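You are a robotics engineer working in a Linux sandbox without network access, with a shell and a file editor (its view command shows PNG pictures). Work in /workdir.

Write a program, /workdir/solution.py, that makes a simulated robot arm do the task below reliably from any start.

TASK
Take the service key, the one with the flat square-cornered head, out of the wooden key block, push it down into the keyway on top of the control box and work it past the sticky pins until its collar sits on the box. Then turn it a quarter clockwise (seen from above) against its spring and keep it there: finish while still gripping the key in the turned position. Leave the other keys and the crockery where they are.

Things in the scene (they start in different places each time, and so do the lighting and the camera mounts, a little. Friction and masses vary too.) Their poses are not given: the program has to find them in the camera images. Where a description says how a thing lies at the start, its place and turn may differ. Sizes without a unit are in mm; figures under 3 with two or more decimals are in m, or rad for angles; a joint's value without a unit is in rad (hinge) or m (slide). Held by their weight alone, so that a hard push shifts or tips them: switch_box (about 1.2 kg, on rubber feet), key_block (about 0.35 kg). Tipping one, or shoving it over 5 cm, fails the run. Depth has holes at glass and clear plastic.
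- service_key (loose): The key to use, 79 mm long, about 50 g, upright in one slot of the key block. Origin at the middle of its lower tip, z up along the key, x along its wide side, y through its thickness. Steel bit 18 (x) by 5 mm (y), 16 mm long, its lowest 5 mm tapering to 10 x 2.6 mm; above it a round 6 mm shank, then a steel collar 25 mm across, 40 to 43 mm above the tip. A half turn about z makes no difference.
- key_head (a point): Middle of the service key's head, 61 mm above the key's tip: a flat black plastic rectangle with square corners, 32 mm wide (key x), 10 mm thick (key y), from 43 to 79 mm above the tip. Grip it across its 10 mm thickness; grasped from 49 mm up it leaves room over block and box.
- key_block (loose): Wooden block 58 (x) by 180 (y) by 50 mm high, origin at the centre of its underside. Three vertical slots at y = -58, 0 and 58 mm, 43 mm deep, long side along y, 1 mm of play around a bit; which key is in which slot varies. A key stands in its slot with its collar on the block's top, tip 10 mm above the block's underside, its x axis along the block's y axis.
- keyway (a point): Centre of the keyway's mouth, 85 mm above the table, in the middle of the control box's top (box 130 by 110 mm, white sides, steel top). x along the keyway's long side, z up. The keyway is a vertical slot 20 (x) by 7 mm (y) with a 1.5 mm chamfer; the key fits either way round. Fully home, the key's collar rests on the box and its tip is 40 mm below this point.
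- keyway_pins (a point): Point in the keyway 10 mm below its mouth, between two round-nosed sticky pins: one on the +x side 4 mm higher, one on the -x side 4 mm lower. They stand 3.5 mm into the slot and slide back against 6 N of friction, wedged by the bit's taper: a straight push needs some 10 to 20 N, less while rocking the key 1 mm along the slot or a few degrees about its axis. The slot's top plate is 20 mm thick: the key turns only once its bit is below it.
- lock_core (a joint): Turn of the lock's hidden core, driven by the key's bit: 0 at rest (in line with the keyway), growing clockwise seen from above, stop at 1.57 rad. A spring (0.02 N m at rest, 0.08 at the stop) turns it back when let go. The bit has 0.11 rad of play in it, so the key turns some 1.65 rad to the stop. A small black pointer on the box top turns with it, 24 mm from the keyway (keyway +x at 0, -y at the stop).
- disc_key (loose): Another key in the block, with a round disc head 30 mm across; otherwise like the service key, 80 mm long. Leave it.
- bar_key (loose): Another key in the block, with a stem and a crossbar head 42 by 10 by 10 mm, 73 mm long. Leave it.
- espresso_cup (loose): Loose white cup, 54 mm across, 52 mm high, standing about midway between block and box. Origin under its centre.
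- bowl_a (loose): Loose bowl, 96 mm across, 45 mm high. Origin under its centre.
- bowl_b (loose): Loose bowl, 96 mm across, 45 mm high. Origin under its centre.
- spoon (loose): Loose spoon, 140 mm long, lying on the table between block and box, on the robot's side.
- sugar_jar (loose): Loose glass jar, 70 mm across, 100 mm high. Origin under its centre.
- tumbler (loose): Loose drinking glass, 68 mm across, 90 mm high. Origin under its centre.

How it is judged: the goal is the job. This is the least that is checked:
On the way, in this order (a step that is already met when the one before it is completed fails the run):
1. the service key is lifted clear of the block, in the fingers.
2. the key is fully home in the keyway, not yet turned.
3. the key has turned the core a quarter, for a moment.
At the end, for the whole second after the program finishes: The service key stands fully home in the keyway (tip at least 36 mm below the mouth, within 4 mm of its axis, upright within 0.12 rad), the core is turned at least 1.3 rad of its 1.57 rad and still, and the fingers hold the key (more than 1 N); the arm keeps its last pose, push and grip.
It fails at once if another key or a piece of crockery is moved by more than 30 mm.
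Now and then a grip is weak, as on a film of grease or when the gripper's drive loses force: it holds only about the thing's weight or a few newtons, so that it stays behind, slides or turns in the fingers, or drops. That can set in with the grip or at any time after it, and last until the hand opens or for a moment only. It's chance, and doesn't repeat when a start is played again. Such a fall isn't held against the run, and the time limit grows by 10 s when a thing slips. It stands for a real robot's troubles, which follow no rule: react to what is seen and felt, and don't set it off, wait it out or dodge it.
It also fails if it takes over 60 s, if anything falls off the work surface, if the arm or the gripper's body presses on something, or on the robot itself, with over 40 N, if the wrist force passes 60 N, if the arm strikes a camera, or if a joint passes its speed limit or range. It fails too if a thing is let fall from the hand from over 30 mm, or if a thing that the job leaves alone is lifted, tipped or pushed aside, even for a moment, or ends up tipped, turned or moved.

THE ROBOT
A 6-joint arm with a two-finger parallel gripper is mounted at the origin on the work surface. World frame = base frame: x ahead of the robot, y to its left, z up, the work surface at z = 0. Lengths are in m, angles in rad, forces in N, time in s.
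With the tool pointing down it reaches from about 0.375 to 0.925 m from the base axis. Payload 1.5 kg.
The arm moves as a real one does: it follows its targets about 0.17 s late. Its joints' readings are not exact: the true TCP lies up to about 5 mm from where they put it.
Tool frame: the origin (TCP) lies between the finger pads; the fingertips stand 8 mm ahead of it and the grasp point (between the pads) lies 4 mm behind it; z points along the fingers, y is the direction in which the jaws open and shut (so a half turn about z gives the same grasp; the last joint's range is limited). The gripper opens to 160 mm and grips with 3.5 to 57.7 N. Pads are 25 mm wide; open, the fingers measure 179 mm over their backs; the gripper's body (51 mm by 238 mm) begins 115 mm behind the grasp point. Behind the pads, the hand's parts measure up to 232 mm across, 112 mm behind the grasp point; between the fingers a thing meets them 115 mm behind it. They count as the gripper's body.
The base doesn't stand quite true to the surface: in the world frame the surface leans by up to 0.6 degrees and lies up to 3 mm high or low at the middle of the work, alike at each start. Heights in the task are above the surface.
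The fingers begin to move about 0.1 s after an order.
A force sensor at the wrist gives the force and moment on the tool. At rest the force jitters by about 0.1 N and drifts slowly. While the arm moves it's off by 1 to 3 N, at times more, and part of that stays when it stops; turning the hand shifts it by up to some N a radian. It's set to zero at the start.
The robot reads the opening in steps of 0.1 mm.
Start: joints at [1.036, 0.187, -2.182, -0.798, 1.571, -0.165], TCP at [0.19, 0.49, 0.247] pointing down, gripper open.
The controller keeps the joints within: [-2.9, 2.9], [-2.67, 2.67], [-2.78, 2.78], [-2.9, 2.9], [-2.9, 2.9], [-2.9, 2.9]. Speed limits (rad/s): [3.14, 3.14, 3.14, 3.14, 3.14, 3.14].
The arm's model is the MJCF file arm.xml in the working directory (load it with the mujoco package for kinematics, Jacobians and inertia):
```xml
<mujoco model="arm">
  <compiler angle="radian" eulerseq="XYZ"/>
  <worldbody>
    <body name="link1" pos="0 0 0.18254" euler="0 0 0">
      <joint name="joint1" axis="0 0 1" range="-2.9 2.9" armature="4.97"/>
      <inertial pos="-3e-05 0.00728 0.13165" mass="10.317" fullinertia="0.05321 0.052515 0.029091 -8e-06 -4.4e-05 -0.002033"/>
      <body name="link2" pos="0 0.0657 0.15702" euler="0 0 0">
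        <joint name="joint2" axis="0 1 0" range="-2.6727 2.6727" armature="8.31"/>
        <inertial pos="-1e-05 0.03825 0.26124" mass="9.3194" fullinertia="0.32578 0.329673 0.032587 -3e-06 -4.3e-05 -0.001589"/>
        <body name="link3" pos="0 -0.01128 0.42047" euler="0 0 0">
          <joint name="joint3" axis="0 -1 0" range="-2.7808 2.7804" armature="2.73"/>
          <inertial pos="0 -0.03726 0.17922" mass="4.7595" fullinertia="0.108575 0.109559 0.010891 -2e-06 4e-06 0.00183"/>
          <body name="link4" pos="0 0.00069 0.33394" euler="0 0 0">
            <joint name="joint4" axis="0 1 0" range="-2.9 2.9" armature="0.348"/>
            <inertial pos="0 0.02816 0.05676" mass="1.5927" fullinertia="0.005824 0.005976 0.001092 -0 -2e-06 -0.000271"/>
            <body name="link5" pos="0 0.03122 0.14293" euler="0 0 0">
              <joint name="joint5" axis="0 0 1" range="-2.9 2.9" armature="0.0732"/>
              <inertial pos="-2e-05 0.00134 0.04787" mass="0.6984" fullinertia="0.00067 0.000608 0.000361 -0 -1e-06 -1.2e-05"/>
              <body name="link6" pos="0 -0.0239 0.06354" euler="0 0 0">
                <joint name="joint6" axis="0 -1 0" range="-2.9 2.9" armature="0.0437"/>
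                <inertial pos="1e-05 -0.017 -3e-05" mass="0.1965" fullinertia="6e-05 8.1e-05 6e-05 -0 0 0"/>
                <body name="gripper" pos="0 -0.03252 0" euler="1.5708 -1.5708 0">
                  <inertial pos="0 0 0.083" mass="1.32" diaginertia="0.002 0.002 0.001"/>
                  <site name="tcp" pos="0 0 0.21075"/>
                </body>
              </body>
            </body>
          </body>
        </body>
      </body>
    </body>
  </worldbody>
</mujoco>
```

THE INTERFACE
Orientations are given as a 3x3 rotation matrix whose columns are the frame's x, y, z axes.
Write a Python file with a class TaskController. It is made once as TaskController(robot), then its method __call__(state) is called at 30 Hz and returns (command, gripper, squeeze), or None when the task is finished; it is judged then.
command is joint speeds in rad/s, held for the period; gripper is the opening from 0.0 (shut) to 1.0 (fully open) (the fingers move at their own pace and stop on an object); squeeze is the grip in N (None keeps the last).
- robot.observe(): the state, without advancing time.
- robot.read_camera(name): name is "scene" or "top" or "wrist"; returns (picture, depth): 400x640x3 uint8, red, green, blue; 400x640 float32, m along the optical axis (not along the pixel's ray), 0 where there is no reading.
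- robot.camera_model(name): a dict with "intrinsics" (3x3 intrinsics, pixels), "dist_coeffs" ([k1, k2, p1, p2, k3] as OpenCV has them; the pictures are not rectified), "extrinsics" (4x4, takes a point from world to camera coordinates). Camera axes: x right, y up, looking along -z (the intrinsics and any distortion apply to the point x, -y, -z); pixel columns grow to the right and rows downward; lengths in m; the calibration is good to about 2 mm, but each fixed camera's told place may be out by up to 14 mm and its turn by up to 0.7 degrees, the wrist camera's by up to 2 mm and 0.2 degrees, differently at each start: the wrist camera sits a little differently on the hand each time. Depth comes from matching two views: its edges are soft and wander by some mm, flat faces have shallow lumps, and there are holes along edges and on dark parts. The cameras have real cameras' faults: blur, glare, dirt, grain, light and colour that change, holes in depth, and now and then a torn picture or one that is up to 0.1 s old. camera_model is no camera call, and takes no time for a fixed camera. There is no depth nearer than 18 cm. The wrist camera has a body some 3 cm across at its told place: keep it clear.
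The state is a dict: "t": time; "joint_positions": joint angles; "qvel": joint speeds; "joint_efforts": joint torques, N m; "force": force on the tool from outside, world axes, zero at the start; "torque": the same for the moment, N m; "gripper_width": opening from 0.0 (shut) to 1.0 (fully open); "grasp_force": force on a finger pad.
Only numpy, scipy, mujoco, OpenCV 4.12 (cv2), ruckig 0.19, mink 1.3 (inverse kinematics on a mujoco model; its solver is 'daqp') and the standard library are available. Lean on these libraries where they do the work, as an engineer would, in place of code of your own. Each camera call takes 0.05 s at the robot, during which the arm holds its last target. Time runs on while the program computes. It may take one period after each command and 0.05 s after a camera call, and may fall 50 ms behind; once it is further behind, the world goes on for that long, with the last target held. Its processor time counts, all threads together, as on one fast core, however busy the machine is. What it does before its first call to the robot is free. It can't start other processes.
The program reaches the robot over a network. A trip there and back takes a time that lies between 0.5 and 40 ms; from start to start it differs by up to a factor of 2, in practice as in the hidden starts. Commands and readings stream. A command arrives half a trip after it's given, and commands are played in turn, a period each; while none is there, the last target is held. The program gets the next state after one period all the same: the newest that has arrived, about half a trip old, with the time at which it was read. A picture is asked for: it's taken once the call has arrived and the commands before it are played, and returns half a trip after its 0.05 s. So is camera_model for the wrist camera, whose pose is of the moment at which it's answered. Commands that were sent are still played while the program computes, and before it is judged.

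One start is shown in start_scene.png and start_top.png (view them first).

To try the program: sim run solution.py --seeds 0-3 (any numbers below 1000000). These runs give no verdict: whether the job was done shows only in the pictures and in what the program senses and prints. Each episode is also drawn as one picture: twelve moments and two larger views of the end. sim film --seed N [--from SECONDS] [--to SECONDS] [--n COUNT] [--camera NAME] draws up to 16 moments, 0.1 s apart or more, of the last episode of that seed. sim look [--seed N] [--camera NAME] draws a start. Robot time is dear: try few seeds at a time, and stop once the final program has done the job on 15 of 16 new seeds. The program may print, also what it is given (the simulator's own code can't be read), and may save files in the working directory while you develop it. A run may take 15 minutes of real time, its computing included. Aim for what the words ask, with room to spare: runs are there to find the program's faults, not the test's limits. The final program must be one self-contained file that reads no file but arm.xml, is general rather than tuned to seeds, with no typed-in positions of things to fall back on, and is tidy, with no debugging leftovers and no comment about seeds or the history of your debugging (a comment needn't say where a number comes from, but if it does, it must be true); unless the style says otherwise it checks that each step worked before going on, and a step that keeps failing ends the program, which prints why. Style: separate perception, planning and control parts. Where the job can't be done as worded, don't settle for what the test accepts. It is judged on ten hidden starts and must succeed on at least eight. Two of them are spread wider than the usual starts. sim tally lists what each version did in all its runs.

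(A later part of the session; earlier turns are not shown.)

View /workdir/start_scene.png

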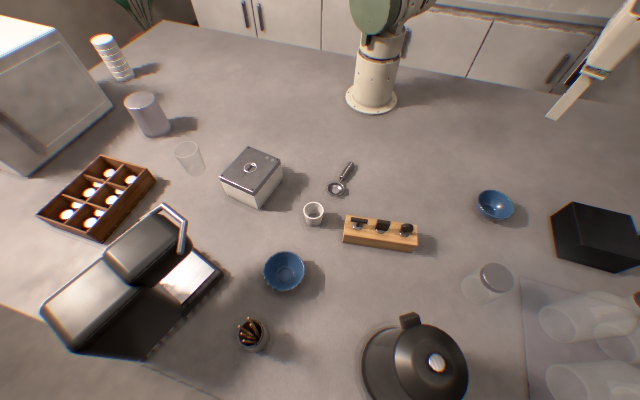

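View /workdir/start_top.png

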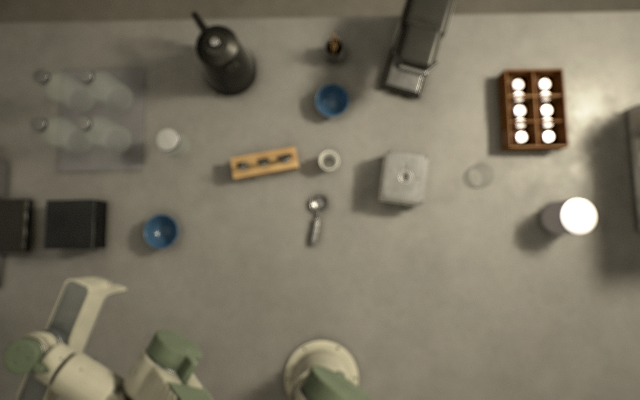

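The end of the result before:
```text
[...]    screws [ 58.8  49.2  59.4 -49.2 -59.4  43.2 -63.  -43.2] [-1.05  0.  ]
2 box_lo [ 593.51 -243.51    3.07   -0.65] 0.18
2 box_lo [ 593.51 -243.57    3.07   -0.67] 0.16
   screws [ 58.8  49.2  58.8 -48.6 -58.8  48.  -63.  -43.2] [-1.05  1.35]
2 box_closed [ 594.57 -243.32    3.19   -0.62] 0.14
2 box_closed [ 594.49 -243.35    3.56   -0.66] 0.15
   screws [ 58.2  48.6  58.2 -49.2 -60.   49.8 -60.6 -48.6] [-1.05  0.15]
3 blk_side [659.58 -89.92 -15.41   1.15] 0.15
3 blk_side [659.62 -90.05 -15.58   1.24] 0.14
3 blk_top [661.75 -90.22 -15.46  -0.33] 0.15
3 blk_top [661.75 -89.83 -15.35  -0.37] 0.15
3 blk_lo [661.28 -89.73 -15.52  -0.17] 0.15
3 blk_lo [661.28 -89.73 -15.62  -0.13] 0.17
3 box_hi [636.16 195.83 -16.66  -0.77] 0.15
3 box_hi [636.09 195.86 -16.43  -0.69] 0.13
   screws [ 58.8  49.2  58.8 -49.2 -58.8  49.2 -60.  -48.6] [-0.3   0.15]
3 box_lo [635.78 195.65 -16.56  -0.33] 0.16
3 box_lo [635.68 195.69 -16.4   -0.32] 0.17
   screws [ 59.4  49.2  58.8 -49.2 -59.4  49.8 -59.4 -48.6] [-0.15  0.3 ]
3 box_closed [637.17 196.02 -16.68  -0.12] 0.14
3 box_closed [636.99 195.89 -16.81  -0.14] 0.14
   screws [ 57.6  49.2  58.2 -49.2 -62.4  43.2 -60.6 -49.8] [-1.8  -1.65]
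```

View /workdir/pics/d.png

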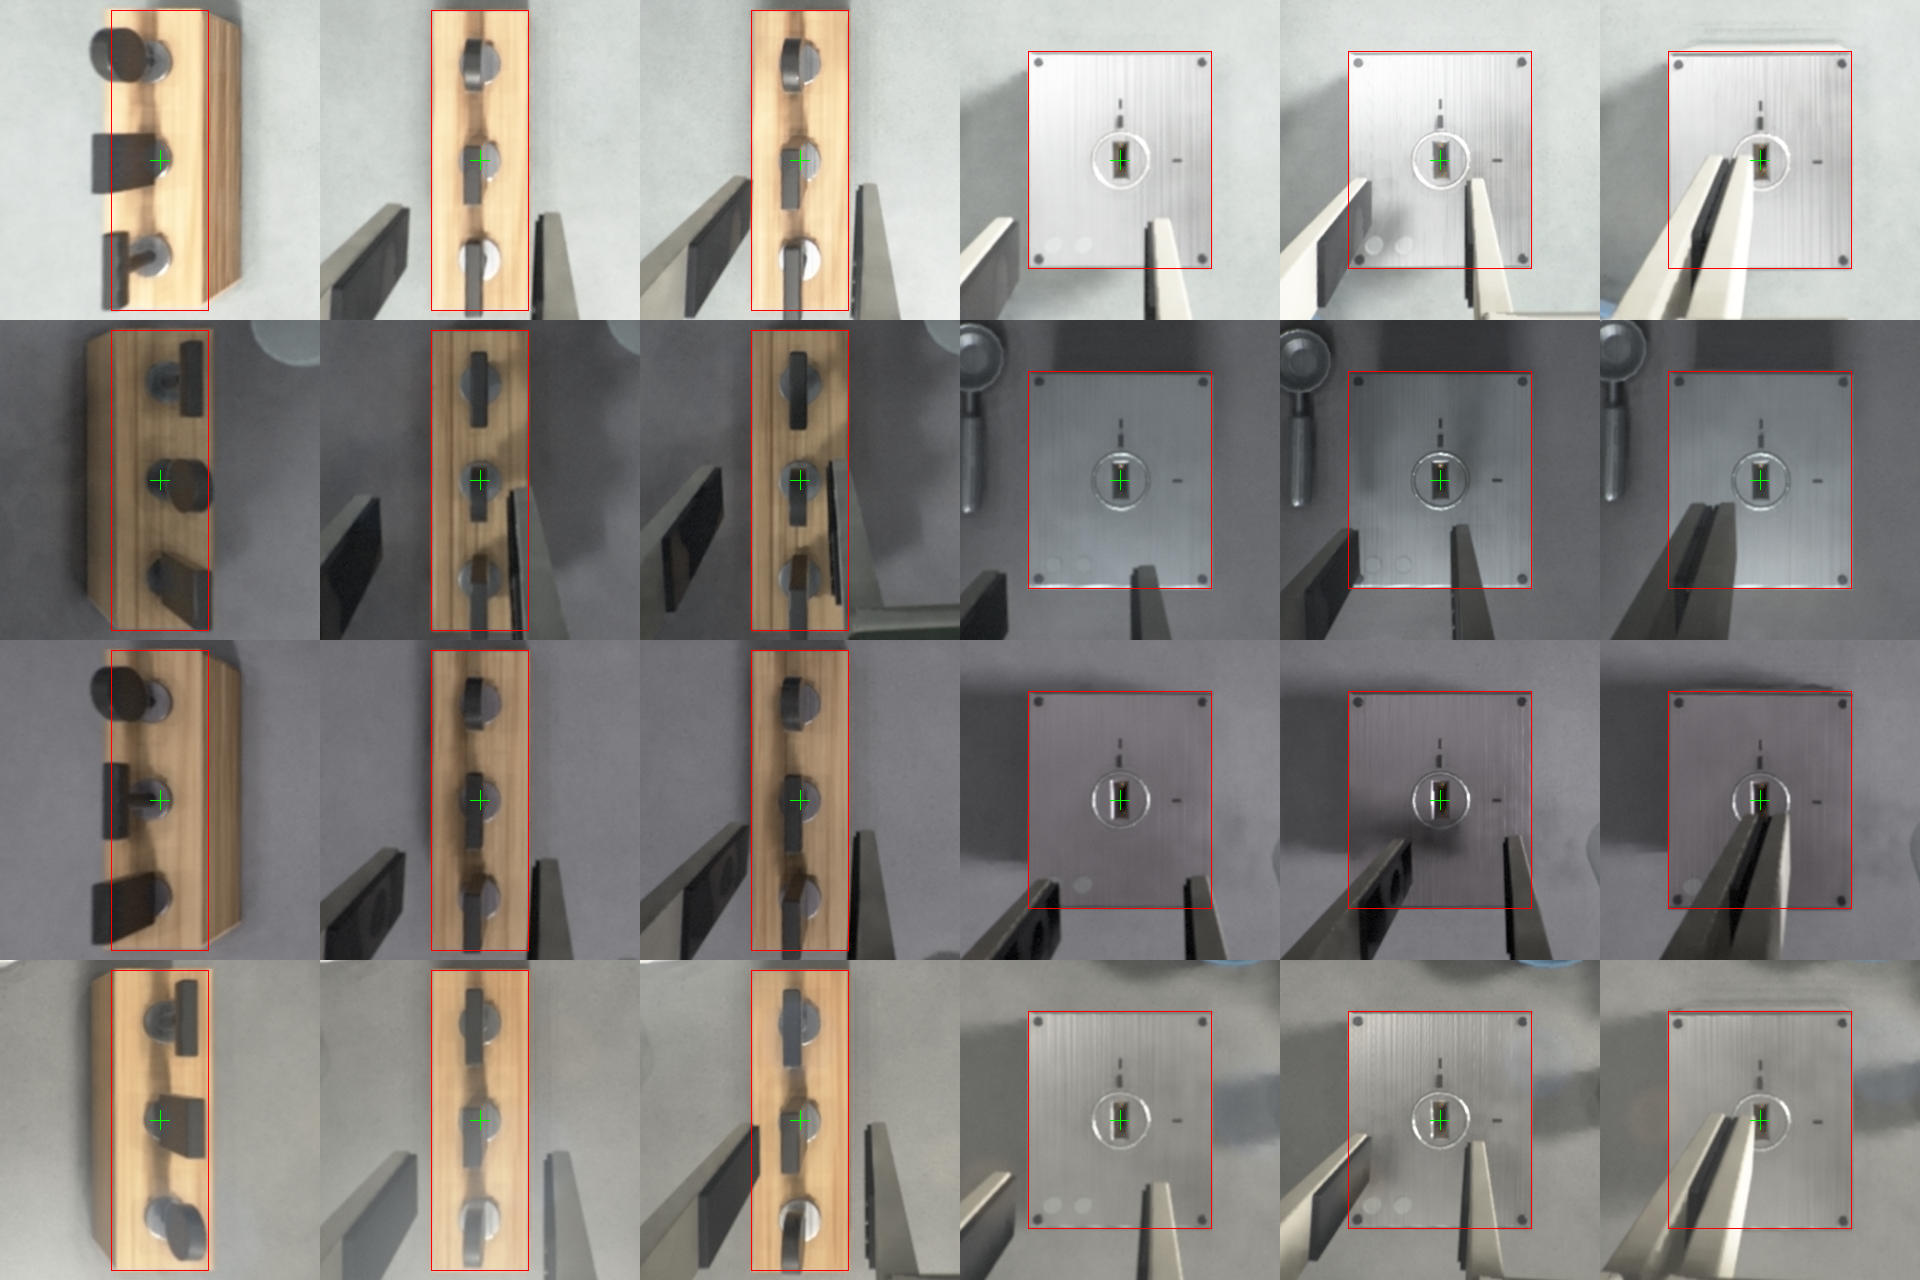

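```bash
cd /workdir; cat > solution.py <<'E'
"""Take the service key from its block, push it home in the control box and hold it turned.

Perception turns pictures into poses, planning turns poses into joint targets, control moves
the arm and feels for contact, and the task at the end strings them together.  Motions are
generators that yield once per control period.  Units are m, rad, N and s.
"""
import itertools
from collections import deque
from dataclasses import dataclass

import cv2
import mink
import mujoco
import numpy as np
import ruckig
from scipy import ndimage
from scipy.optimize import least_squares
from scipy.spatial.transform import Rotation

PERIOD = 1 / 30

BOX_SIZE, BOX_HEIGHT = (0.130, 0.110), 0.085
BLOCK_SIZE, BLOCK_HEIGHT = (0.058, 0.180), 0.050
SLOT_PLACES = (-0.058, 0.0, 0.058)
KEY_DEPTH = 0.040            # from a key's tip to the underside of its collar
HEAD_THICKNESS = 0.010
JAW_SPAN = 0.160


class Failure(Exception):
    """A step did not work; the message says why."""


# ---------------------------------------------------------------------------- geometry

def pose(position=(0, 0, 0), rotvec=(0, 0, 0)):
    """4x4 transform from a position and a rotation vector."""
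    result = np.eye(4)
    result[:3, :3] = Rotation.from_rotvec(np.array(rotvec, float)).as_matrix()
    result[:3, 3] = position
    return result


def shift(x=0.0, y=0.0, z=0.0):
    return pose((x, y, z))


def spin(angle):
    return pose(rotvec=(0, 0, angle))


def apply(transform, points):
    return np.asarray(points) @ transform[:3, :3].T + transform[:3, 3]


def heading(transform):
    return np.arctan2(transform[1, 0], transform[0, 0])


def moved(transform, offset):
    """The transform displaced along the world's axes."""
    return shift(*offset) @ transform


def rectangle_distance(x, y, size):
    return np.maximum(np.abs(x) - size[0] / 2, np.abs(y) - size[1] / 2)


def deadband(value, width):
    return np.sign(value) * np.maximum(np.abs(value) - width, 0)


inverse = np.linalg.inv
DOWN = pose(rotvec=(np.pi, 0, 0))    # the tool pointing down a frame's z, x axes alike


# -------------------------------------------------------------------------- perception

def fit_surface(points):
    """Frame on the work surface, z along its normal, from points that mostly lie on it."""
    design = np.c_[points[:, :2], np.ones(len(points))]
    inside = np.abs(points[:, 2]) < 0.03
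    for tolerance in (0.015, 0.008, 0.004, 0.003):
        if inside.sum() < 100:
            raise Failure("the work surface is not in the picture")
        plane = np.linalg.lstsq(design[inside], points[inside, 2], rcond=None)[0]
        inside = np.abs(points[:, 2] - design @ plane) < tolerance
    return pose((0, 0, plane[2]), (plane[1], -plane[0], 0))


class Picture:
    """A colour and depth picture with the pose of the camera that took it."""

    def __init__(self, colour, depth, rays, model, camera):
        self.colour, self.depth, self.rays, self.model = colour, depth, rays, model
        self.camera = camera

    def points(self, frame=np.eye(4), step=1):
        """The measured points in a frame, and the camera's place in it."""
        depth, rays = self.depth[::step, ::step], self.rays[::step, ::step]
        valid = depth > 0
        to_frame = inverse(frame) @ self.camera
        return apply(to_frame, rays[valid] * depth[valid, None]), to_frame[:3, 3]

    def pixels(self, points):
        seen = apply(inverse(self.camera), points) * (1, -1, -1)
        pixels = cv2.projectPoints(seen.reshape(-1, 3), np.zeros(3), np.zeros(3),
                                   self.model["intrinsics"], np.array(self.model["dist_coeffs"]))[0]
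        return pixels.reshape(seen.shape[:-1] + (2,)).astype(np.float32)


class Cameras:
    """Takes pictures, and corrects the told place of the wrist camera once that is measured."""

    def __init__(self, robot):
        self.robot = robot
        self.rays = {}
        self.mount_error = np.zeros(3)     # in the tool's frame

    def take(self, name, tool=None):
        colour, depth = self.robot.read_camera(name)
        model = self.robot.camera_model(name)
        if name not in self.rays:
            rows, columns = np.indices(depth.shape, dtype=np.float32)
            plane = cv2.undistortPoints(np.dstack([columns, rows]).reshape(-1, 1, 2), model["intrinsics"],
                                        np.array(model["dist_coeffs"])).reshape(*depth.shape, 2)
            self.rays[name] = np.dstack([plane[..., 0], -plane[..., 1], -np.ones_like(depth)])
        camera = inverse(model["extrinsics"])
        if tool is not None:
            camera = moved(camera, -tool[:3, :3] @ self.mount_error)
        return Picture(colour, depth, self.rays[name], model, camera)

    def calibrate(self, tools, sightings):
        """Find the mount's sideways error from one thing seen with the hand at two headings."""
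        turn = (tools[1] - tools[0])[:2, :2]
        self.mount_error[:2] += np.linalg.solve(turn, (sightings[1] - sightings[0])[:2, 3])


class HeightMap:
    """Height above the work surface and colour, on a grid over the arm's reach."""

    CELL, CORNER, SHAPE = 0.004, np.array([0.1, -0.8]), (230, 400)

    def __init__(self, picture):
        points, _ = picture.points()
        cells = self.cells(points)
        inside = np.all((cells >= 0) & (cells < self.SHAPE), axis=1)
        points, cells = points[inside], tuple(cells[inside].T)
        heights = apply(inverse(fit_surface(points[::9])), points)[:, 2]
        grid = np.full(self.SHAPE, -1.0, np.float32)
        np.maximum.at(grid, cells, heights.astype(np.float32))
        colour = np.zeros(self.SHAPE + (3,), np.float32)
        colour[cells] = picture.colour[picture.depth > 0][inside]
        gap, nearest = ndimage.distance_transform_edt(grid < -0.5, return_indices=True)
        self.height = np.where(gap < 3, grid[tuple(nearest)], 0).astype(np.float32)
        self.colour = colour[tuple(nearest)]

    def cells(self, points):
        return np.floor((points[..., :2] - self.CORNER) / self.CELL).astype(int)

    def places(self):
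        return self.CORNER + (np.moveaxis(np.indices(self.SHAPE), 0, -1) + 0.5) * self.CELL

    def find_slab(self, size, height, likeness):
        """Top face that best matches a free-standing slab, and its score of at most 1."""
        body = ((self.height > height[0]) & (self.height < height[1])) * likeness
        tall = self.height > height[0] - 0.01
        body, tall = (cv2.resize(layer.astype(np.float32), None, fx=0.5, fy=0.5, interpolation=cv2.INTER_AREA)
                      for layer in (body, tall))
        x, y = np.mgrid[-15:16, -15:16] * 2 * self.CELL
        best_score, best = -np.inf, None
        for angle in np.radians(np.arange(-90, 90, 7.5)):
            cos, sin = np.cos(angle), np.sin(angle)
            distance = rectangle_distance(x * cos + y * sin, y * cos - x * sin, size)
            inner, rim = distance < -0.002, (distance > 0.004) & (distance < 0.02)
            score = cv2.filter2D(body, -1, inner / inner.sum()) - cv2.filter2D(tall, -1, rim / rim.sum())
            cell = np.unravel_index(score.argmax(), score.shape)
            if score[cell] > best_score:
                place = self.CORNER + (np.array(cell) + 0.5) * 2 * self.CELL
                best_score, best = score[cell], shift(*place) @ spin(angle)
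        return best, best_score

    def find_box(self):
        brightness = self.colour.mean(axis=2)
        surface = np.median(brightness[np.abs(self.height) < 0.005])
        not_black = np.clip(brightness / (0.75 * surface), 0, 1)
        found, score = self.find_slab(BOX_SIZE, (0.070, 0.098), not_black)
        return found @ shift(z=BOX_HEIGHT), score

    def find_block(self):
        balanced = self.colour / np.median(self.colour[np.abs(self.height) < 0.005], axis=0)
        wooden = np.where(balanced[..., 0] > 1.15 * balanced[..., 2], 1.0, 0.6)
        found, score = self.find_slab(BLOCK_SIZE, (0.035, 0.092), wooden)
        return found @ shift(z=BLOCK_HEIGHT), score


def fit_top_face(picture, guess, size, height):
    """Frame at the middle of a slab's top face, from its outline in a depth picture from above."""
    surface = fit_surface(picture.points(step=5)[0])
    rough = inverse(surface) @ guess
    frame = surface @ shift(*rough[:2, 3], height) @ spin(heading(rough))
    points, eye = picture.points(frame)
    on_top = (np.abs(points[:, 2]) < 0.005) & (rectangle_distance(*points[:, :2].T, size) < 0)
    if on_top.sum() < 1000:
        raise Failure("no top face where one was expected")
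    level = np.median(points[on_top, 2])
    points = points[points[:, 2] < level + 0.004]
    crossing = eye[:2] + (points[:, :2] - eye[:2]) * ((eye[2] - level) / (eye[2] - points[:, 2]))[:, None]
    solid = np.clip((points[:, 2] - level) / 0.02 + 1.2, 0, 1)

    def distance(guess, places):
        local = (places - guess[:2]) @ spin(guess[2])[:2, :2]
        return rectangle_distance(*local.T, size) - guess[3]

    def misfit(guess, chosen, softness):
        return 0.5 - 0.5 * np.tanh(distance(guess, crossing[chosen]) / softness) - solid[chosen]

    fit = np.zeros(4)     # x, y, heading and growth of the outline
    for band, softness, step in ((0.035, 0.006, 17), (0.012, 0.002, 5), (0.004, 0.0008, 1)):
        chosen = np.flatnonzero(np.abs(distance(fit, crossing)) < band)[::step]
        if len(chosen) < 100:
            raise Failure("the outline is hidden")
        result = least_squares(misfit, fit, args=(chosen, softness), x_scale=(1, 1, 20, 1), max_nfev=10)
        fit = result.x
    if abs(fit[3]) > 0.003 or np.mean(np.abs(result.fun)) > 0.2:
        raise Failure("the outline does not match")
    return frame @ shift(fit[0], fit[1], level) @ spin(fit[2])


class KeyShapes:
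    """Depth pictures that the three keys would give, each standing on the block's top."""

    HEADS = {
        "service": '<geom type="box" size=".016 .005 .018" pos="0 0 .061"/>',
        "disc": '<geom type="cylinder" size=".015 .005" pos="0 0 .065" zaxis="0 1 0"/>'
                '<geom type="cylinder" size=".004 .005" pos="0 0 .048"/>',
        "bar": '<geom type="box" size=".021 .005 .005" pos="0 0 .068"/>'
               '<geom type="cylinder" size=".004 .010" pos="0 0 .053"/>',
    }

    def __init__(self):
        self.scenes = {}
        for name, head in self.HEADS.items():
            model = mujoco.MjModel.from_xml_string(
                f'<mujoco><worldbody>{head}<geom type="cylinder" size=".0125 .0015" pos="0 0 .0415"/>'
                '<geom type="box" size=".2 .2 .01" pos="0 0 .03"/></worldbody></mujoco>')
            data = mujoco.MjData(model)
            mujoco.mj_forward(model, data)
            self.scenes[name] = model, data

    def heights(self, name, eye, directions):
        """Height above the key's tip at which each ray meets the key or the block."""
        count = len(directions)
        hit, reach = np.zeros(count, np.int32), np.zeros(count)
        mujoco.mj_multiRay(*self.scenes[name], eye, directions.ravel(), None, 1, -1, hit, reach, None, count, 2.0)
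        return eye[2] + reach * directions[:, 2]

    def misfits(self, picture, key):
        """For each shape, how far its heights differ from those seen around a key's frame."""
        corners = list(itertools.product((-0.025, 0.025), (-0.009, 0.009), (0.043, 0.083)))
        outline = picture.pixels(apply(key, corners))
        low, high = np.floor(outline.min(axis=0)).astype(int), np.ceil(outline.max(axis=0)).astype(int)
        margin = 5
        if np.any(low < margin) or np.any(high + margin > picture.depth.shape[::-1]):
            raise Failure("a key is outside the picture")
        window = np.s_[low[1]:high[1], low[0]:high[0]]
        wide = np.s_[low[1] - margin:high[1] + margin, low[0] - margin:high[0] + margin]
        camera = inverse(key) @ picture.camera
        rays = picture.rays @ camera[:3, :3].T.astype(np.float32)
        seen = np.maximum(camera[2, 3] + rays[wide][..., 2] * picture.depth[wide], KEY_DEPTH)
        valid = (picture.depth[wide] > 0) & (seen < 0.09)
        directions = rays[window].reshape(-1, 3).astype(float)
        directions /= np.linalg.norm(directions, axis=1, keepdims=True)
        valid, seen = valid.astype(np.float32), seen.astype(np.float32)
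        misfits = {}
        for name in self.HEADS:
            expected = self.heights(name, camera[:3, 3].copy(), directions).reshape(high[::-1] - low[::-1])
            expected = cv2.GaussianBlur(expected.astype(np.float32), (0, 0), 1.5)
            ones = np.ones_like(expected)
            squares = sum(cv2.matchTemplate(image, kernel, cv2.TM_CCORR) for image, kernel in
                          ((valid * seen ** 2, ones), (-2 * valid * seen, expected), (valid, expected ** 2)))
            misfits[name] = np.min(squares / np.maximum(cv2.matchTemplate(valid, ones, cv2.TM_CCORR), 1))
        return misfits

    def find_service_key(self, pictures, keys):
        """Which of the keys' frames holds the service key, and the runner-up's misfit over the best."""
        misfits = [[self.misfits(picture, key) for picture in pictures] for key in keys]
        costs = [min(sum(view[name] for views, name in zip(misfits, order) for view in views)
                     for order in itertools.permutations(self.HEADS) if order[slot] == "service")
                 for slot in range(len(keys))]
        best, second = np.argsort(costs)[:2]
        return keys[best], costs[second] / costs[best]


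def keys_in(block):
    """Frames of the keys that stand in a block, given the frame of its top face."""
    return [block @ shift(0, y, -KEY_DEPTH) @ spin(np.pi / 2) for y in SLOT_PLACES]


# ---------------------------------------------------------------------------- planning

class Kinematics:
    JOINT_MARGIN = 0.08

    def __init__(self):
        self.model = mujoco.MjModel.from_xml_path("arm.xml")
        self.data = mujoco.MjData(self.model)
        self.configuration = mink.Configuration(self.model)
        self.task = mink.FrameTask("tcp", "site", position_cost=1.0, orientation_cost=0.3, lm_damping=0.01)

    def tool(self, joints):
        self.data.qpos[:] = joints
        mujoco.mj_kinematics(self.model, self.data)
        result = np.eye(4)
        result[:3, :3], result[:3, 3] = self.data.site_xmat[0].reshape(3, 3), self.data.site_xpos[0]
        return result

    def solve(self, tool, seed):
        """Joints near the seed that put the tool at a pose."""
        self.configuration.update(seed)
        self.task.set_target(mink.SE3.from_matrix(tool))
        for _ in range(30):
            step = mink.solve_ik(self.configuration, [self.task], 1.0, "daqp", damping=1e-8)
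            self.configuration.integrate_inplace(step / max(1.0, np.abs(step).max() / 0.5), 1.0)
            if np.abs(self.task.compute_error(self.configuration)).max() < 2e-5:
                joints = self.configuration.q.copy()
                if np.all(np.abs(joints) < self.model.jnt_range[:, 1] - self.JOINT_MARGIN):
                    return joints
                break
        raise Failure("a pose is out of the arm's reach")

    def solve_afresh(self, tool):
        """Joints for a pose with the elbow up and the wrist above the hand."""
        azimuth = np.arctan2(tool[1, 3], tool[0, 3])
        wrist = np.clip(np.angle(np.exp(1j * (azimuth - heading(tool)))), -2.7, 2.7)
        return self.solve(tool, np.array([azimuth, 0.4, -1.9, -0.84, np.pi / 2, wrist]))


def grasp(height=0.060, pitch=0.0):
    """The tool's pose in the key's frame, with the grasp point at a height above the tip."""
    return pose((0, 0, height), (0, pitch, 0)) @ DOWN @ shift(z=0.004)


def timed(start, goal, speed, acceleration):
    """Jerk-limited samples, one per period, of a straight move between two rests."""
    count = len(start)
    request, trajectory = ruckig.InputParameter(count), ruckig.Trajectory(count)
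    request.current_position, request.target_position = list(start), list(goal)
    request.max_velocity, request.max_acceleration = list(speed), list(acceleration)
    request.max_jerk = [6 * limit for limit in acceleration]
    request.synchronization = ruckig.Synchronization.Phase
    ruckig.Ruckig(count).calculate(request, trajectory)
    steps = np.arange(1, int(trajectory.duration / PERIOD) + 2)
    return [np.array(trajectory.at_time(min(step * PERIOD, trajectory.duration))[0]) for step in steps]


# ----------------------------------------------------------------------------- control

class Arm:
    """Holds the joint targets and the gripper's order, and offers motions that change them."""

    JOINT_SPEED = np.array([1.3, 1.3, 1.3, 1.6, 1.6, 2.2])
    JOINT_ACCELERATION = np.array([2.5, 2.5, 2.5, 4.0, 4.0, 6.0])

    def __init__(self, kinematics):
        self.kinematics = kinematics
        self.state = self.target = self.sent = None
        self.opening, self.squeeze = JAW_SPAN, 45.0
        self.wrenches = deque(maxlen=6)
        self.zero = np.zeros(6)

    def sense(self, state):
        self.state = state
        if self.target is None:
            self.target = self.sent = np.array(state["joint_positions"])
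        rotation = self.tool[:3, :3]
        self.wrenches.append(np.r_[state["force"] @ rotation, state["torque"] @ rotation])

    def command(self):
        speeds = (self.target - self.sent) / PERIOD
        speeds /= max(1.0, np.abs(speeds).max() / 2.6)
        self.sent = self.sent + speeds * PERIOD
        return speeds, self.opening / JAW_SPAN, self.squeeze

    @property
    def time(self):
        return self.state["t"]

    @property
    def tool(self):
        return self.kinematics.tool(self.state["joint_positions"])

    @property
    def aim(self):
        return self.kinematics.tool(self.target)

    @property
    def width(self):
        return self.state["gripper_width"] * JAW_SPAN

    def tare(self):
        self.zero = np.mean(self.wrenches, axis=0)

    def wrench(self, frame):
        """Force and moment since the last tare, along a frame's axes."""
        rotation = frame[:3, :3].T @ self.tool[:3, :3]
        return (self.wrenches[-1] - self.zero).reshape(2, 3) @ rotation.T

    def reach(self, tool):
        self.target = self.kinematics.solve(tool, self.target)

    def wait(self, duration):
        for _ in range(round(duration / PERIOD)):
            yield

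    def settle(self):
        yield from self.wait(0.23)
        for _ in range(20):
            if np.abs(self.state["qvel"]).max() < 0.012:
                break
            yield

    def trim(self):
        """With the arm at rest and free, take its readings as the place of the targets."""
        self.target = self.sent = np.array(self.state["joint_positions"])

    def swing(self, joints):
        for self.target in timed(self.target, joints, self.JOINT_SPEED, self.JOINT_ACCELERATION):
            yield

    def line(self, goal, speed=0.2):
        start = self.aim
        travel = goal[:3, 3] - start[:3, 3]
        turn = Rotation.from_matrix(goal[:3, :3] @ start[:3, :3].T).as_rotvec()
        length = max(np.linalg.norm(travel), 0.2 * np.linalg.norm(turn), 1e-6)
        for (distance,) in timed([0.0], [length], [speed], [0.7]):
            share = distance / length
            tool = pose(start[:3, 3] + share * travel, share * turn)
            tool[:3, :3] = tool[:3, :3] @ start[:3, :3]
            self.reach(tool)
            yield

    def jaws(self, opening):
        """Order an opening and wait until the fingers stand still."""
        self.opening = opening
        yield from self.wait(0.25)
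        widths = deque(maxlen=4)
        for _ in range(75):
            widths.append(self.width)
            if len(widths) == 4 and np.ptp(widths) < 0.00015:
                break
            yield


# -------------------------------------------------------------------------------- task

class TaskController:
    CAMERA_IN_TOOL = np.array([0.072, 0.024, 0])

    def __init__(self, robot):
        self.kinematics = Kinematics()
        self.shapes = KeyShapes()
        self.cameras = Cameras(robot)
        self.arm = Arm(self.kinematics)
        self.steps = self.run()

    def __call__(self, state):
        self.arm.sense(state)
        try:
            next(self.steps)
        except StopIteration:
            return None
        except Failure as failure:
            self.say(f"giving up: {failure}")
            return None
        return self.arm.command()

    def say(self, message):
        print(f"{self.arm.time:5.1f} s  {message}")

    def look(self):
        return self.cameras.take("wrist", self.arm.tool)

    def go(self, tool):
        yield from self.arm.swing(self.kinematics.solve_afresh(tool))
        yield from self.arm.settle()

    def run(self):
        arm = self.arm
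        heights = HeightMap(self.cameras.take("top"))
        (box, s1), (block, s2) = heights.find_box(), heights.find_block()
        self.say(f"box {box[:2,3]} {heading(box):.2f} {s1:.2f} block {block[:2,3]} {heading(block):.2f} {s2:.2f}")
        tools, sightings, pics = [], [], []
        for angle in (np.pi / 2, 0):
            yield from self.go(box @ shift(-0.048, -0.024, 0.075) @ spin(angle) @ DOWN)
            arm.trim()
            box = fit_top_face(self.look(), box, BOX_SIZE, BOX_HEIGHT)
            tools.append(arm.tool); sightings.append(box)
        self.cameras.calibrate(tools, sightings)
        box = moved(box, -arm.tool[:3, :3] @ self.cameras.mount_error)
        self.say(f"mount {self.cameras.mount_error*1000} box {box[:3,3]} {heading(sightings[0])-heading(box):.4f}")
        over = block @ spin(np.pi / 2) @ shift(-0.05, 0.024, 0.11) @ DOWN
        side = 1 if np.hypot(*block[:2, 3]) < 0.55 else -1
        yield from self.go(block @ pose((0, 0, 0.02), (0, side * 0.55, 0)) @ spin(np.pi / 2) @ shift(-0.05, 0.024, 0.11) @ DOWN)
        oblique = self.look()
        yield from self.go(over)
        above = self.look()
        block = fit_top_face(above, block, BLOCK_SIZE, BLOCK_HEIGHT)
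        key, margin = self.shapes.find_service_key([oblique, above], keys_in(block))
        self.say(f"key {(inverse(block)@key)[1,3]:.3f} margin {margin:.2f}")
        arm.trim()
        hold = grasp()
        arm.opening = 0.04
        yield from arm.line(key @ shift(z=0.05) @ hold)
        yield from arm.wait(0.3)
        yield from arm.line(key @ hold, 0.08)
        yield from arm.settle()
        self.say(f"at key {(inverse(key@hold)@arm.tool)[:3,3]*1000}")
        arm.tare()
        self.look()
        yield from arm.jaws(0.0)
        self.say(f"grip {arm.width:.4f} {arm.state['grasp_force']:.1f} {arm.wrench(key)[0]}")
        self.look()
        yield from arm.line(key @ shift(z=0.12) @ hold, 0.15)
        self.say("lifted")
        self.look()
        yield from self.go(box @ shift(z=0.04) @ hold)
        self.look()
        yield from arm.line(box @ shift(z=0.004) @ hold, 0.1)
        yield from arm.settle()
        yield from arm.wait(0.2)
        self.look()
        arm.tare()
        self.say(f"insert {(inverse(box)@arm.tool@inverse(hold))[:3,3]*1000}")
        self.box, self.hold = box, hold
        place = np.array([0, 0, 0.004])
        for _ in range(400):
            force, moment = arm.wrench(box)
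            tip = (inverse(box) @ arm.tool @ inverse(hold))[:3, 3]
            place[:2] += PERIOD * np.clip(0.0003 * deadband(force[:2], 1.5), -0.003, 0.003)
            limit = 25 if tip[2] > -0.035 else 10
            place[2] -= PERIOD * 0.008 * np.clip(1 - force[2] / limit, -0.5, 1)
            arm.reach(box @ shift(*place) @ hold)
            if tip[2] < -0.037 and force[2] > 6:
                break
            yield
        self.say(f"home {tip*1000} {force}")
        yield from arm.wait(0.5)
        self.look()
        angle = 0
        for _ in range(200):
            force, moment = arm.wrench(box)
            place[:2] += PERIOD * np.clip(0.0003 * deadband(force[:2], 1.5), -0.003, 0.003)
            place[2] -= PERIOD * 0.0002 * (4 - force[2])
            angle += PERIOD * (0.8 if angle < 1.5 else 0.15)
            arm.reach(box @ shift(*place) @ spin(-angle) @ hold)
            if moment[2] > 0.3 or angle > 1.75:
                break
            yield
        self.say(f"turned {angle} {force} {moment}")
        yield from arm.wait(0.6)
        self.look()
E
cat > dev.py <<'E'
import sys,time,pickle,os
sys.path.insert(0,'/workdir')
import numpy as np, solution as S
np.set_printoptions(precision=3,suppress=True)
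class Tap:
    def __init__(s,r,o): s.r=r; s.o=o
    def read_camera(s,n): s.last=s.r.read_camera(n); return s.last
    def camera_model(s,n):
        m=s.r.camera_model(n); s.o.put(('pic',n,s.last,m,s.o.arm.state,s.o.cameras.mount_error.copy())); return m
    def observe(s): return s.r.observe()
class TaskController(S.TaskController):
    def __init__(s,robot):
        s.name='r_%d_%d'%(time.time()*1000,os.getpid()); s.f=open('/workdir/data/%s.pkl'%s.name,'wb'); print('LOG',s.name)
        super().__init__(Tap(robot,s))
    def put(s,x): pickle.dump(x,s.f); s.f.flush()
    def say(s,m): s.put(('say',s.arm.time,m,{k:v for k,v in vars(s).items() if isinstance(v,np.ndarray)})); super().say(m)
    def __call__(s,st):
        r=super().__call__(st); s.put(('st',st,s.arm.sent.copy(),s.arm.zero.copy())); return r
E
cat > run.sh <<'E'
#!/bin/bash
# run.sh program seeds : runs and links each log to its seed
cd /workdir; sim run $1 --seeds $2 > last.txt 2>&1; cat last.txt >> all.txt
awk '/^seed [0-9]+:/{s=$2; sub(":","",s)} /LOG/{print $2, s}' last.txt | while read n s; do mv data/$n.pkl data/s$s.pkl; done
grep -v -e LOG -e 'printed:' -e drawn last.txt | sed 's/peaks (.*limit)//'; grep drawn last.txt | head -1
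E
chmod +x run.sh
cat > L.py <<'E'
import pickle,numpy as np,cv2,solution as S
np.set_printoptions(precision=2,suppress=True,linewidth=190)
K=S.Kinematics()
def load(s):
    o=[];f=open(f'data/s{s}.pkl','rb')
    while 1:
        try:o.append(pickle.load(f))
        except Exception:return o
class R:
    def read_camera(s,n):return s.e[2]
    def camera_model(s,n):return s.e[3]
r=R();C=S.Cameras(r)
def pic(e):
    r.e=e;C.mount_error=e[5];t=K.tool(e[4]['joint_positions']);p=C.take(e[1],t if e[1]=='wrist' else None);p.tool=t;p.t=e[4]['t'];return p
def pics(s,n='wrist'):return [pic(e) for e in load(s) if e[0]=='pic' and e[1]==n]
E
cat > a6.py <<'E'
from L import *
import glob,time
sh=S.KeyShapes()
for f in sorted(glob.glob('data/p0*')):
    d=pickle.load(open(f,'rb'))
    for c in('top','scene'):
        r.e=(0,0,d[c][0],d[c+'_m']);t=time.process_time();H=S.HeightMap(C.take(c));a,b=H.find_box(),H.find_block();print(c,a[0][:2,3],a[1],b[0][:2,3],b[1],time.process_time()-t)
for f in sorted(glob.glob('data/p1*')):
    V,log=pickle.load(open(f,'rb'));P=[]
    for n in('blk_side','blk_top'):
        r.e=(0,0,V[n]['fr'][0],V[n]['m']);P.append(C.take('wrist'))
    c=V['c'][1];t=time.process_time();B=S.fit_top_face(P[1],S.shift(c[1],c[2],.05)@S.spin(c[3]),S.BLOCK_SIZE,.05);t1=time.process_time()
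    k,m=sh.find_service_key(P,S.keys_in(B));print(B[:3,3]*1000,(S.inverse(B)@k)[1,3],m,t1-t,time.process_time()-t1)
    for k in S.keys_in(B):print([np.sqrt(list(sh.misfits(p,k).values()))*1000 for p in P])
E
python a6.py
```

```text
top [ 0.59 -0.25] 0.95024616 [0.42 0.2 ] 0.89020467 0.768882748
scene [ 0.61 -0.24] 0.7191048 [0.42 0.21] 0.57681024 0.7078016210000002
top [0.65 0.2 ] 0.8808877 [ 0.67 -0.08] 0.883264 0.7001589510000001
scene [0.62 0.2 ] 0.8341563 [ 0.65 -0.08] 0.83465356 0.6766516149999999
top [ 0.42 -0.08] 0.9140248 [0.46 0.31] 0.8734796 0.6811320599999995
scene [ 0.43 -0.11] 0.7527174 [0.48 0.29] 0.67376643 0.6743360160000007
top [0.57 0.24] 0.910719 [ 0.49 -0.2 ] 0.8652055 0.735507675
scene [0.55 0.24] 0.80389273 [ 0.48 -0.2 ] 0.6360948 0.6478020790000008
top [ 0.43 -0.13] 0.8933207 [0.57 0.32] 0.8662232 0.6657451969999997
scene [ 0.45 -0.15] 0.71429366 [0.56 0.31] 0.6340817 0.6478263879999995
top [0.54 0.16] 0.92142206 [ 0.66 -0.19] 0.873946 0.6899820380000001
scene [0.54 0.16] 0.7972717 [ 0.66 -0.18] 0.7280816 0.6852830539999992
[ 486.19 -197.11   53.13] 0.0 2.9109595 0.40723401900000056 0.0916530299999998
[array([8.87, 9.03, 4.03], dtype=float32), array([5.58, 7.47, 3.63], dtype=float32)]
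[array([2.82, 4.44, 8.24], dtype=float32), array([2.56, 5.23, 6.94], dtype=float32)]
[array([7.28, 2.72, 9.  ], dtype=float32), array([6.3 , 2.61, 9.57], dtype=float32)]
[479.28 291.    49.88] -0.05800000000000005 3.2307918 0.4025795040000002 0.10310154999999988
[array([2.96, 5.  , 7.18], dtype=float32), array([2.44, 5.44, 4.41], dtype=float32)]
[array([7.31, 2.93, 9.35], dtype=float32), array([6.44, 3.28, 8.63], dtype=float32)]
[array([9.26, 9.54, 2.96], dtype=float32), array([7.03, 9.09, 2.97], dtype=float32)]
[418.71 216.54  50.7 ] -0.058000000000000024 3.2261605 0.4189134380000006 0.08094566900000011
[array([2.17, 5.7 , 7.61], dtype=float32), array([3.26, 5.12, 6.41], dtype=float32)]
[array([10.01, 10.01,  4.04], dtype=float32), array([6.77, 8.86, 2.67], dtype=float32)]
[array([6.99, 2.25, 9.12], dtype=float32), array([5.06, 2.17, 8.95], dtype=float32)]
[661.76 -90.21  49.6 ] -1.3877787807814457e-17 5.0379934 0.2227128479999987 0.17502989399999969
[array([6.93, 1.71, 8.83], dtype=float32), array([7.23, 3.26, 8.2 ], dtype=float32)]
[array([1.85, 6.59, 8.63], dtype=float32), array([2.52, 6.24, 7.19], dtype=float32)]
[array([ 9.48, 10.16,  3.05], dtype=float32), array([7.98, 9.56, 2.61], dtype=float32)]
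```

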